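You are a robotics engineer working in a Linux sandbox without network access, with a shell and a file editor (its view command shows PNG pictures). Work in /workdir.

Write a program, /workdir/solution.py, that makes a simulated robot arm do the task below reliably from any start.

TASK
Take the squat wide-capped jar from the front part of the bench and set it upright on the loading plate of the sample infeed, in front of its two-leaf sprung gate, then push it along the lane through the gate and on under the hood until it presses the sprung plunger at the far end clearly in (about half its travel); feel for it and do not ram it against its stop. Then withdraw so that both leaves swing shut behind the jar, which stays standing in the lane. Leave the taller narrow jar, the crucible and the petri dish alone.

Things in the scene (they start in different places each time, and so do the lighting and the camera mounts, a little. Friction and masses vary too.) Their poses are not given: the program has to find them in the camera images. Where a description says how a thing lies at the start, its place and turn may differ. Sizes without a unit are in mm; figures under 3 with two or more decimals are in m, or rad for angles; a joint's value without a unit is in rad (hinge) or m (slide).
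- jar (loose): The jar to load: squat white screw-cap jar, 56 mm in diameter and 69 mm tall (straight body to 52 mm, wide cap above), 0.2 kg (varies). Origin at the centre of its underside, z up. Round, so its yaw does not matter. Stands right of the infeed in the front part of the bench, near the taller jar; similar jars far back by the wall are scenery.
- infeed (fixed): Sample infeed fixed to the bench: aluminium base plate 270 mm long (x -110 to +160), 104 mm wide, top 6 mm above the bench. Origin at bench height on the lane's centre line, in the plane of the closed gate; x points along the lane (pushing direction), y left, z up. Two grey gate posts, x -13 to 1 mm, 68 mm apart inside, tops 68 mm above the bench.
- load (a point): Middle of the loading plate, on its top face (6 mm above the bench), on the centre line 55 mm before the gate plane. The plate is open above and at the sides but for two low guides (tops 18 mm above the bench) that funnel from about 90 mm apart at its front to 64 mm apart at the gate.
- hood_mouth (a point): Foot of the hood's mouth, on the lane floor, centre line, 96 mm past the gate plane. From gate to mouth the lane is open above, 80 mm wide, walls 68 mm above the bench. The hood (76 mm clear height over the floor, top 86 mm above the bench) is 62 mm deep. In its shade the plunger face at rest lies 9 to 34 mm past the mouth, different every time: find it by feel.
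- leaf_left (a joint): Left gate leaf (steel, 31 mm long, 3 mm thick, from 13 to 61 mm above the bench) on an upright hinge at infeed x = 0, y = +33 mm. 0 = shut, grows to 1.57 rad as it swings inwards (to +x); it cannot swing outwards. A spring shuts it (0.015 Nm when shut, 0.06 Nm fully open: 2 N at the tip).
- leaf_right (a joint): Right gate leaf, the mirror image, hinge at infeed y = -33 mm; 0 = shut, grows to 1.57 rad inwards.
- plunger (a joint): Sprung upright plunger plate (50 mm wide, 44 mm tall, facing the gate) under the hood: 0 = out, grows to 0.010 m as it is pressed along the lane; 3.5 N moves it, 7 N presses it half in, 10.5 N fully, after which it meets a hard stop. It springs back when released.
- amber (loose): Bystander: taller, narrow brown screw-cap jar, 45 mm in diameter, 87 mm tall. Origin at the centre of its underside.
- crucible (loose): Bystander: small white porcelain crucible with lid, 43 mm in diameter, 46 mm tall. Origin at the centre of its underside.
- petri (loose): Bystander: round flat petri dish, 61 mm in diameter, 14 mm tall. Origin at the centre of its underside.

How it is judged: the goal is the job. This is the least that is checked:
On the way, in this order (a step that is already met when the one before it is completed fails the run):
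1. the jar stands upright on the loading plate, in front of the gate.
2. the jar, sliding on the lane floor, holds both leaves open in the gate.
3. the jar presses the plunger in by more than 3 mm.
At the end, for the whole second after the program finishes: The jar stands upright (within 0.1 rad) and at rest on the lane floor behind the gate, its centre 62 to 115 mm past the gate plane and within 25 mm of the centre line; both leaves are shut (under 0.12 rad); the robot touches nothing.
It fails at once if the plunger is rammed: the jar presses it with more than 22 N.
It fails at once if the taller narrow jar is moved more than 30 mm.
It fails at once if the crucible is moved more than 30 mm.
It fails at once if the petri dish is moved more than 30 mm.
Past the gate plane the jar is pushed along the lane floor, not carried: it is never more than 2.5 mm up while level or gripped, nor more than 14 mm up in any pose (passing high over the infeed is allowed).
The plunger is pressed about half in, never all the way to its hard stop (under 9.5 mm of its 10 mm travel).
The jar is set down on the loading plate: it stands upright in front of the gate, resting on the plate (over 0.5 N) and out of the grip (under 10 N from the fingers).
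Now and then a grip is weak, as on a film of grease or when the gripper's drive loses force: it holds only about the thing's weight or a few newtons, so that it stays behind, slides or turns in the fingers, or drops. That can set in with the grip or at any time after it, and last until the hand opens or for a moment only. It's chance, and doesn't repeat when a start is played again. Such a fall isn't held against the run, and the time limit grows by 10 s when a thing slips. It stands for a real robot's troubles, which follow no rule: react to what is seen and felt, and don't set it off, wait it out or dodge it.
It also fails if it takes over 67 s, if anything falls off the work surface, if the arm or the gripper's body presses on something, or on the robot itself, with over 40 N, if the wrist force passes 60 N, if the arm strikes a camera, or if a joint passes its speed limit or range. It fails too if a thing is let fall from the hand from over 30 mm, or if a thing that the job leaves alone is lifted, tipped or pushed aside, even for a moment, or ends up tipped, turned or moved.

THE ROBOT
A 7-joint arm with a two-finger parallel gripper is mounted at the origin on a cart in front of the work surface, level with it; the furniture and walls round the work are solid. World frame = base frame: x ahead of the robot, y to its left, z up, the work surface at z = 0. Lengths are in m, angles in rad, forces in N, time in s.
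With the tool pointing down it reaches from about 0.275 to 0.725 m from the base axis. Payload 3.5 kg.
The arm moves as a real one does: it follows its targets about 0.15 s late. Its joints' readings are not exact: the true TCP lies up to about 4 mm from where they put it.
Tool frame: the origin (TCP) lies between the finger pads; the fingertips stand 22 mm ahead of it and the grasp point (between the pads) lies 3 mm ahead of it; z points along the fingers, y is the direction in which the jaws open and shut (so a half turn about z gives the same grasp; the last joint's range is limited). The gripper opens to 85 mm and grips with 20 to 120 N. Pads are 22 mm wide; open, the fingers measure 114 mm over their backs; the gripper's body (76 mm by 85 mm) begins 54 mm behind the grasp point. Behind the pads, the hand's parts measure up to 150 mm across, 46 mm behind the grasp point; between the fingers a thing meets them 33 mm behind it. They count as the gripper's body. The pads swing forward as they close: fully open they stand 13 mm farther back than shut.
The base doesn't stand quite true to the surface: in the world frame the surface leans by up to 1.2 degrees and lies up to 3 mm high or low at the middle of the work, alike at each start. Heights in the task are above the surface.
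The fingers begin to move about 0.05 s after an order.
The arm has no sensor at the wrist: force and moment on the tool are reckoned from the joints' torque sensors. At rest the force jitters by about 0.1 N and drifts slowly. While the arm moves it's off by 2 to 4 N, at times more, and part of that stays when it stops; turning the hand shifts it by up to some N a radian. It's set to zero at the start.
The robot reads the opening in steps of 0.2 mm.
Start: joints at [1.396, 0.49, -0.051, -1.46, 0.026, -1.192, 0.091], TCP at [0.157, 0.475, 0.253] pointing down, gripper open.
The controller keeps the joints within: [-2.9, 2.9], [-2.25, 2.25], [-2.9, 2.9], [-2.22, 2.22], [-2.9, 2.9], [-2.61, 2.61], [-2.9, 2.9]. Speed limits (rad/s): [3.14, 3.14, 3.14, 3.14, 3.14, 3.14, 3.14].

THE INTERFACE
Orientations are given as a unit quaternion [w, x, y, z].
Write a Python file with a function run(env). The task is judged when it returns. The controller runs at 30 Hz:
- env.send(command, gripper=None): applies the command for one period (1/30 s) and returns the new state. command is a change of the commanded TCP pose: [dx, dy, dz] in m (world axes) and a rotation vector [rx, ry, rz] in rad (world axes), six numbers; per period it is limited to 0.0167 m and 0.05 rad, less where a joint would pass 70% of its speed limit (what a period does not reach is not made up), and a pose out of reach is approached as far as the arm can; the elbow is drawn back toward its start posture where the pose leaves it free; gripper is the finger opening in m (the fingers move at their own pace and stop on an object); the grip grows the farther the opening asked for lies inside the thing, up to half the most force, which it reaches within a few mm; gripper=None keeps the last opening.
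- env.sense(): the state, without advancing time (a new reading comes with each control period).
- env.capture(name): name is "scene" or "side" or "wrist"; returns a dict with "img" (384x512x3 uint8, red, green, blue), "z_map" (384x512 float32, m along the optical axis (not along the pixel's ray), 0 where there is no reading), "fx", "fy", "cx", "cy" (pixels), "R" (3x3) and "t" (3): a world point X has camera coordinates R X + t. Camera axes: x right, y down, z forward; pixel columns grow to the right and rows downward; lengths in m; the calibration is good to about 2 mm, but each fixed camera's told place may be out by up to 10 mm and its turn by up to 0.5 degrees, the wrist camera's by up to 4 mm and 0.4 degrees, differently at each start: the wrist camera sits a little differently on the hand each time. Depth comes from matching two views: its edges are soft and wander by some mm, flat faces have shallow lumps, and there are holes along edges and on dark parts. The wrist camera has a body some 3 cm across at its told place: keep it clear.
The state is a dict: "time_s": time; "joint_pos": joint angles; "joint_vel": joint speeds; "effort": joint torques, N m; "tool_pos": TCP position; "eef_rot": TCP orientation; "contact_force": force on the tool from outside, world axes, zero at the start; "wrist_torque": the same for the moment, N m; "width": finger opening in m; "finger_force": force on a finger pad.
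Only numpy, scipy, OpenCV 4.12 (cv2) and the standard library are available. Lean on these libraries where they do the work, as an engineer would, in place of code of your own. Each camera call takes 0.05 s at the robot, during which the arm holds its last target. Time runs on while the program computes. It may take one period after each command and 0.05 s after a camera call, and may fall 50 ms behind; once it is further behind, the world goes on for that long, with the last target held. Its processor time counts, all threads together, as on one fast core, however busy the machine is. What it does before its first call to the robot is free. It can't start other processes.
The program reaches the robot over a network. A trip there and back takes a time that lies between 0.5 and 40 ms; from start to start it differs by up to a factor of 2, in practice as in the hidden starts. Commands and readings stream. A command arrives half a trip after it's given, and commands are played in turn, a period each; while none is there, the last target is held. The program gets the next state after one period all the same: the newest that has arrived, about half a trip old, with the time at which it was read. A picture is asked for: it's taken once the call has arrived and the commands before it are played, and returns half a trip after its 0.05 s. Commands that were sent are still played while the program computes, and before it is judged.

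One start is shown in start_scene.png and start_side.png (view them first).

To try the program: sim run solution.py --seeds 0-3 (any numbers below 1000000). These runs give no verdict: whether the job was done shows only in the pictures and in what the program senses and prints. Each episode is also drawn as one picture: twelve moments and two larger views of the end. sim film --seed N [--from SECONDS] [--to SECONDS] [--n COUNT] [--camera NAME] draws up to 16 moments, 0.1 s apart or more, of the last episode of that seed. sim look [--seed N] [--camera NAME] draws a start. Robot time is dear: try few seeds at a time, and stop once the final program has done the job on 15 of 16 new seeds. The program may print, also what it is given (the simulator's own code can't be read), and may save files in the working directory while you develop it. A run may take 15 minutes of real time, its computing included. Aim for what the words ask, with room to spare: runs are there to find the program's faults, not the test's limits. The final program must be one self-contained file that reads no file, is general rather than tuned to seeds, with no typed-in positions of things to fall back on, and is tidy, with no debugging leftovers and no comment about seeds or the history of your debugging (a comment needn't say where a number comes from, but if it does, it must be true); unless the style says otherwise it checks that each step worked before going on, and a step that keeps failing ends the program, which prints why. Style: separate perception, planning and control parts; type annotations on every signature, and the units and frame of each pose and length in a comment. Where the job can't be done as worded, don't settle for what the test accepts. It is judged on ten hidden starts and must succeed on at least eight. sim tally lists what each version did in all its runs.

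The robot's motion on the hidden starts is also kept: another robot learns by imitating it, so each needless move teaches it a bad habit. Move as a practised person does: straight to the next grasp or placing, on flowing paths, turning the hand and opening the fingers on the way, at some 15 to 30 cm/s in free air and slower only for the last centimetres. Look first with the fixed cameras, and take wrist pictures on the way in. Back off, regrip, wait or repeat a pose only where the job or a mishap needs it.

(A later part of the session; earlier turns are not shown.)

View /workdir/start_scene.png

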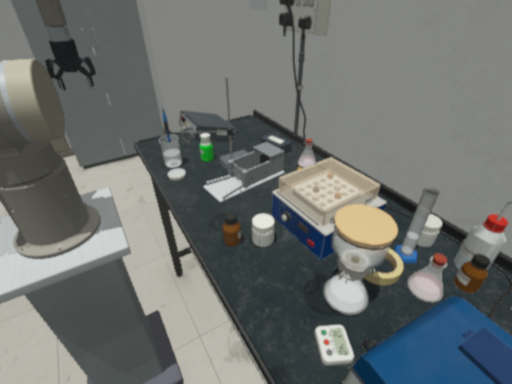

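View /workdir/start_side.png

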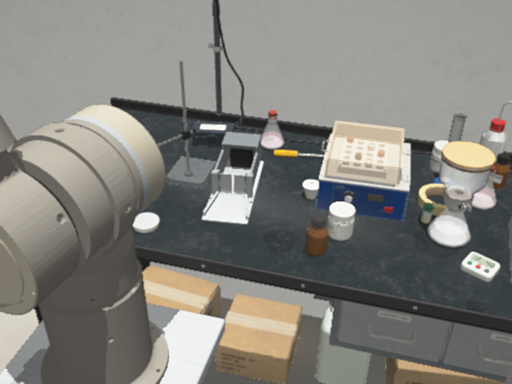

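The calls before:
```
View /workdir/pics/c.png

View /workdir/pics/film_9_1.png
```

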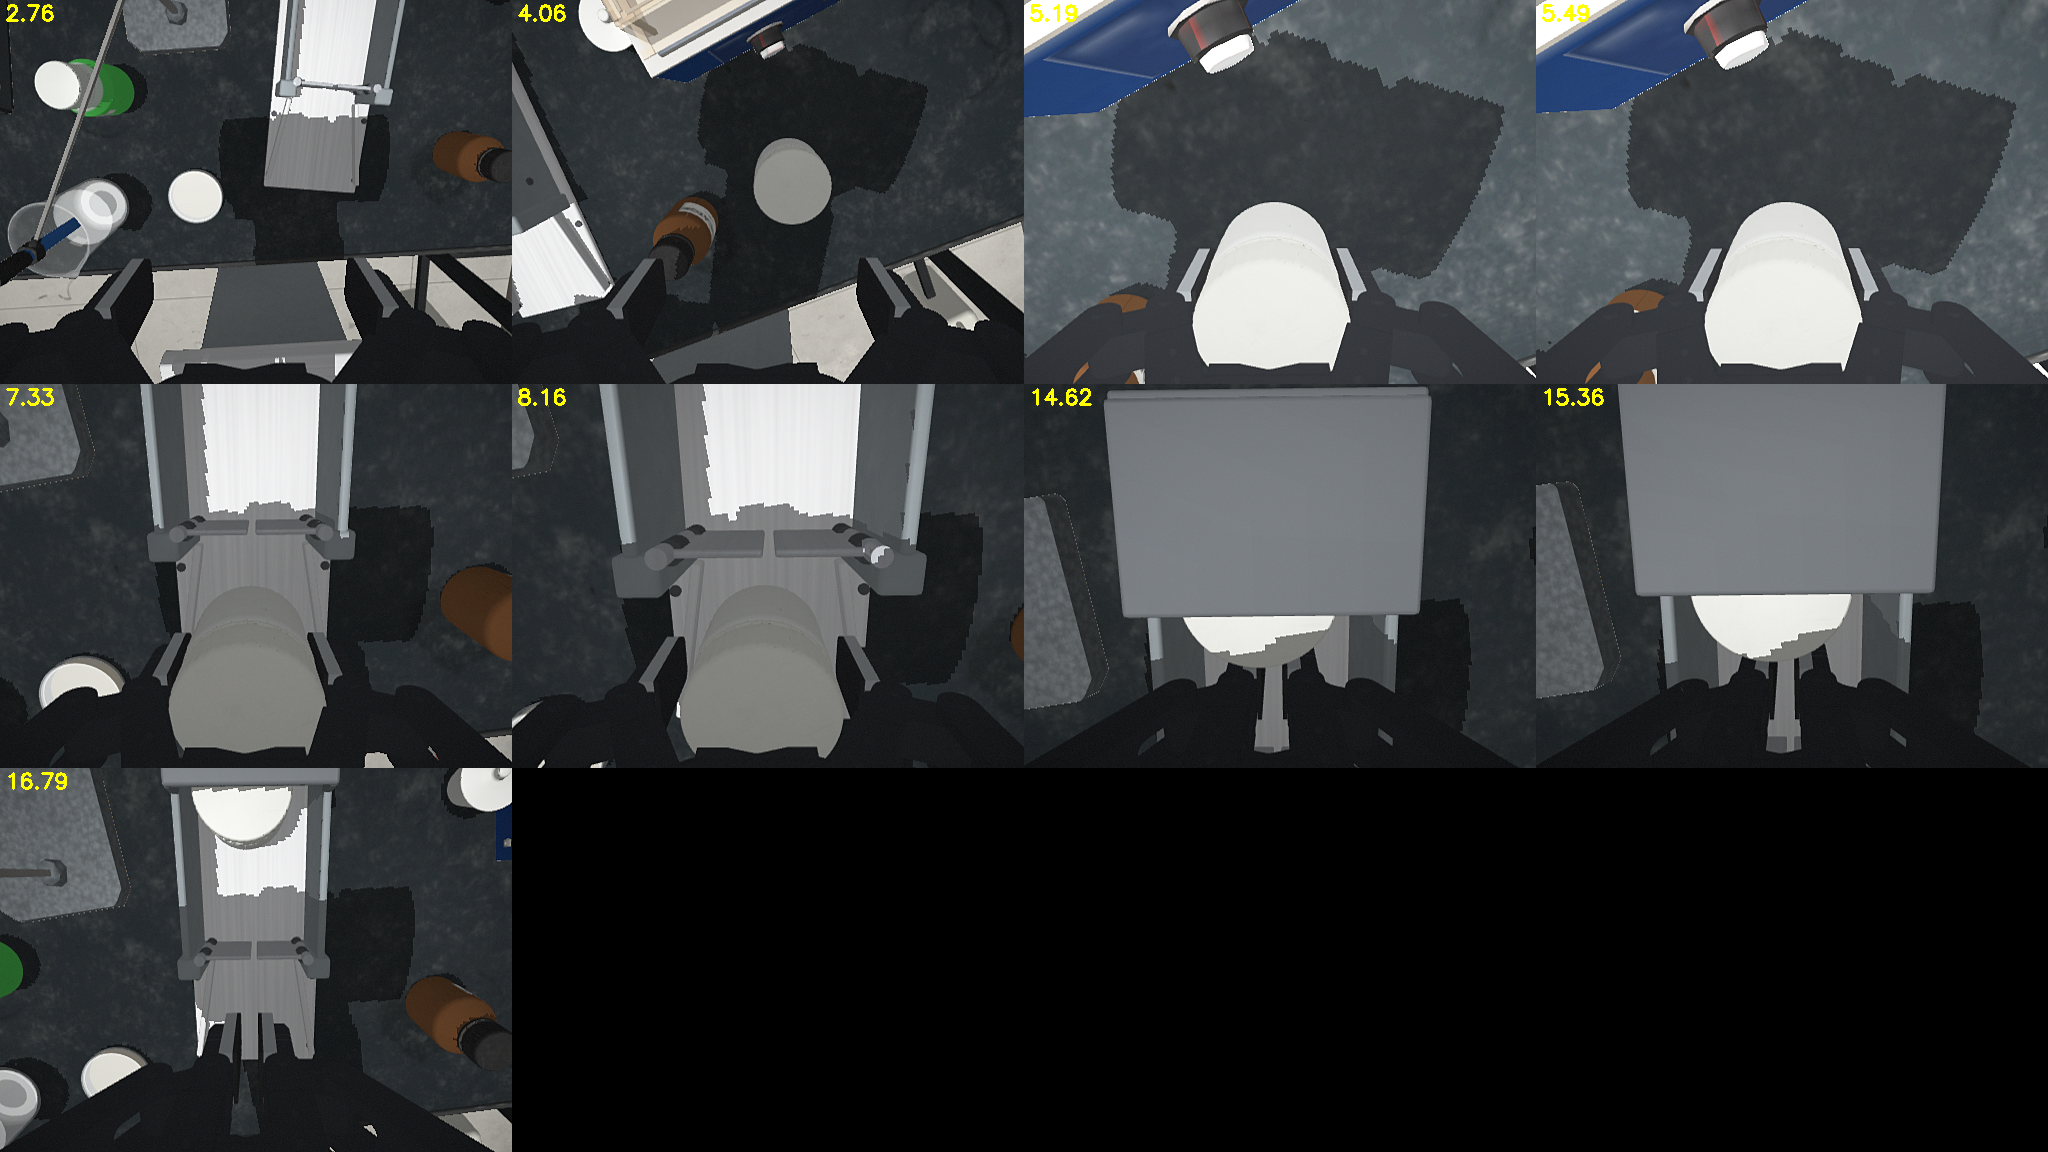

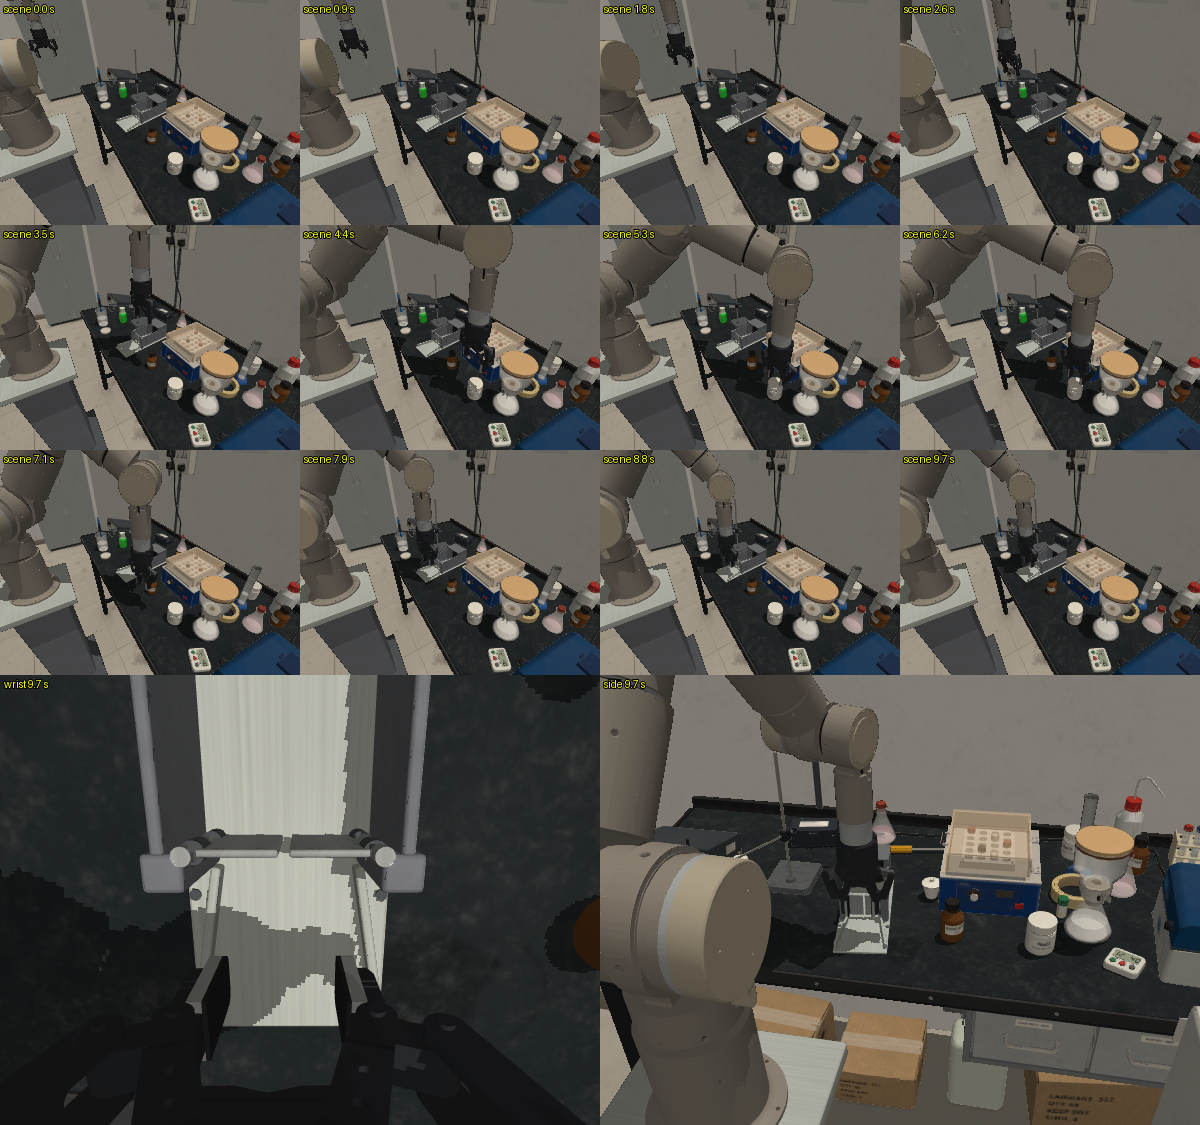

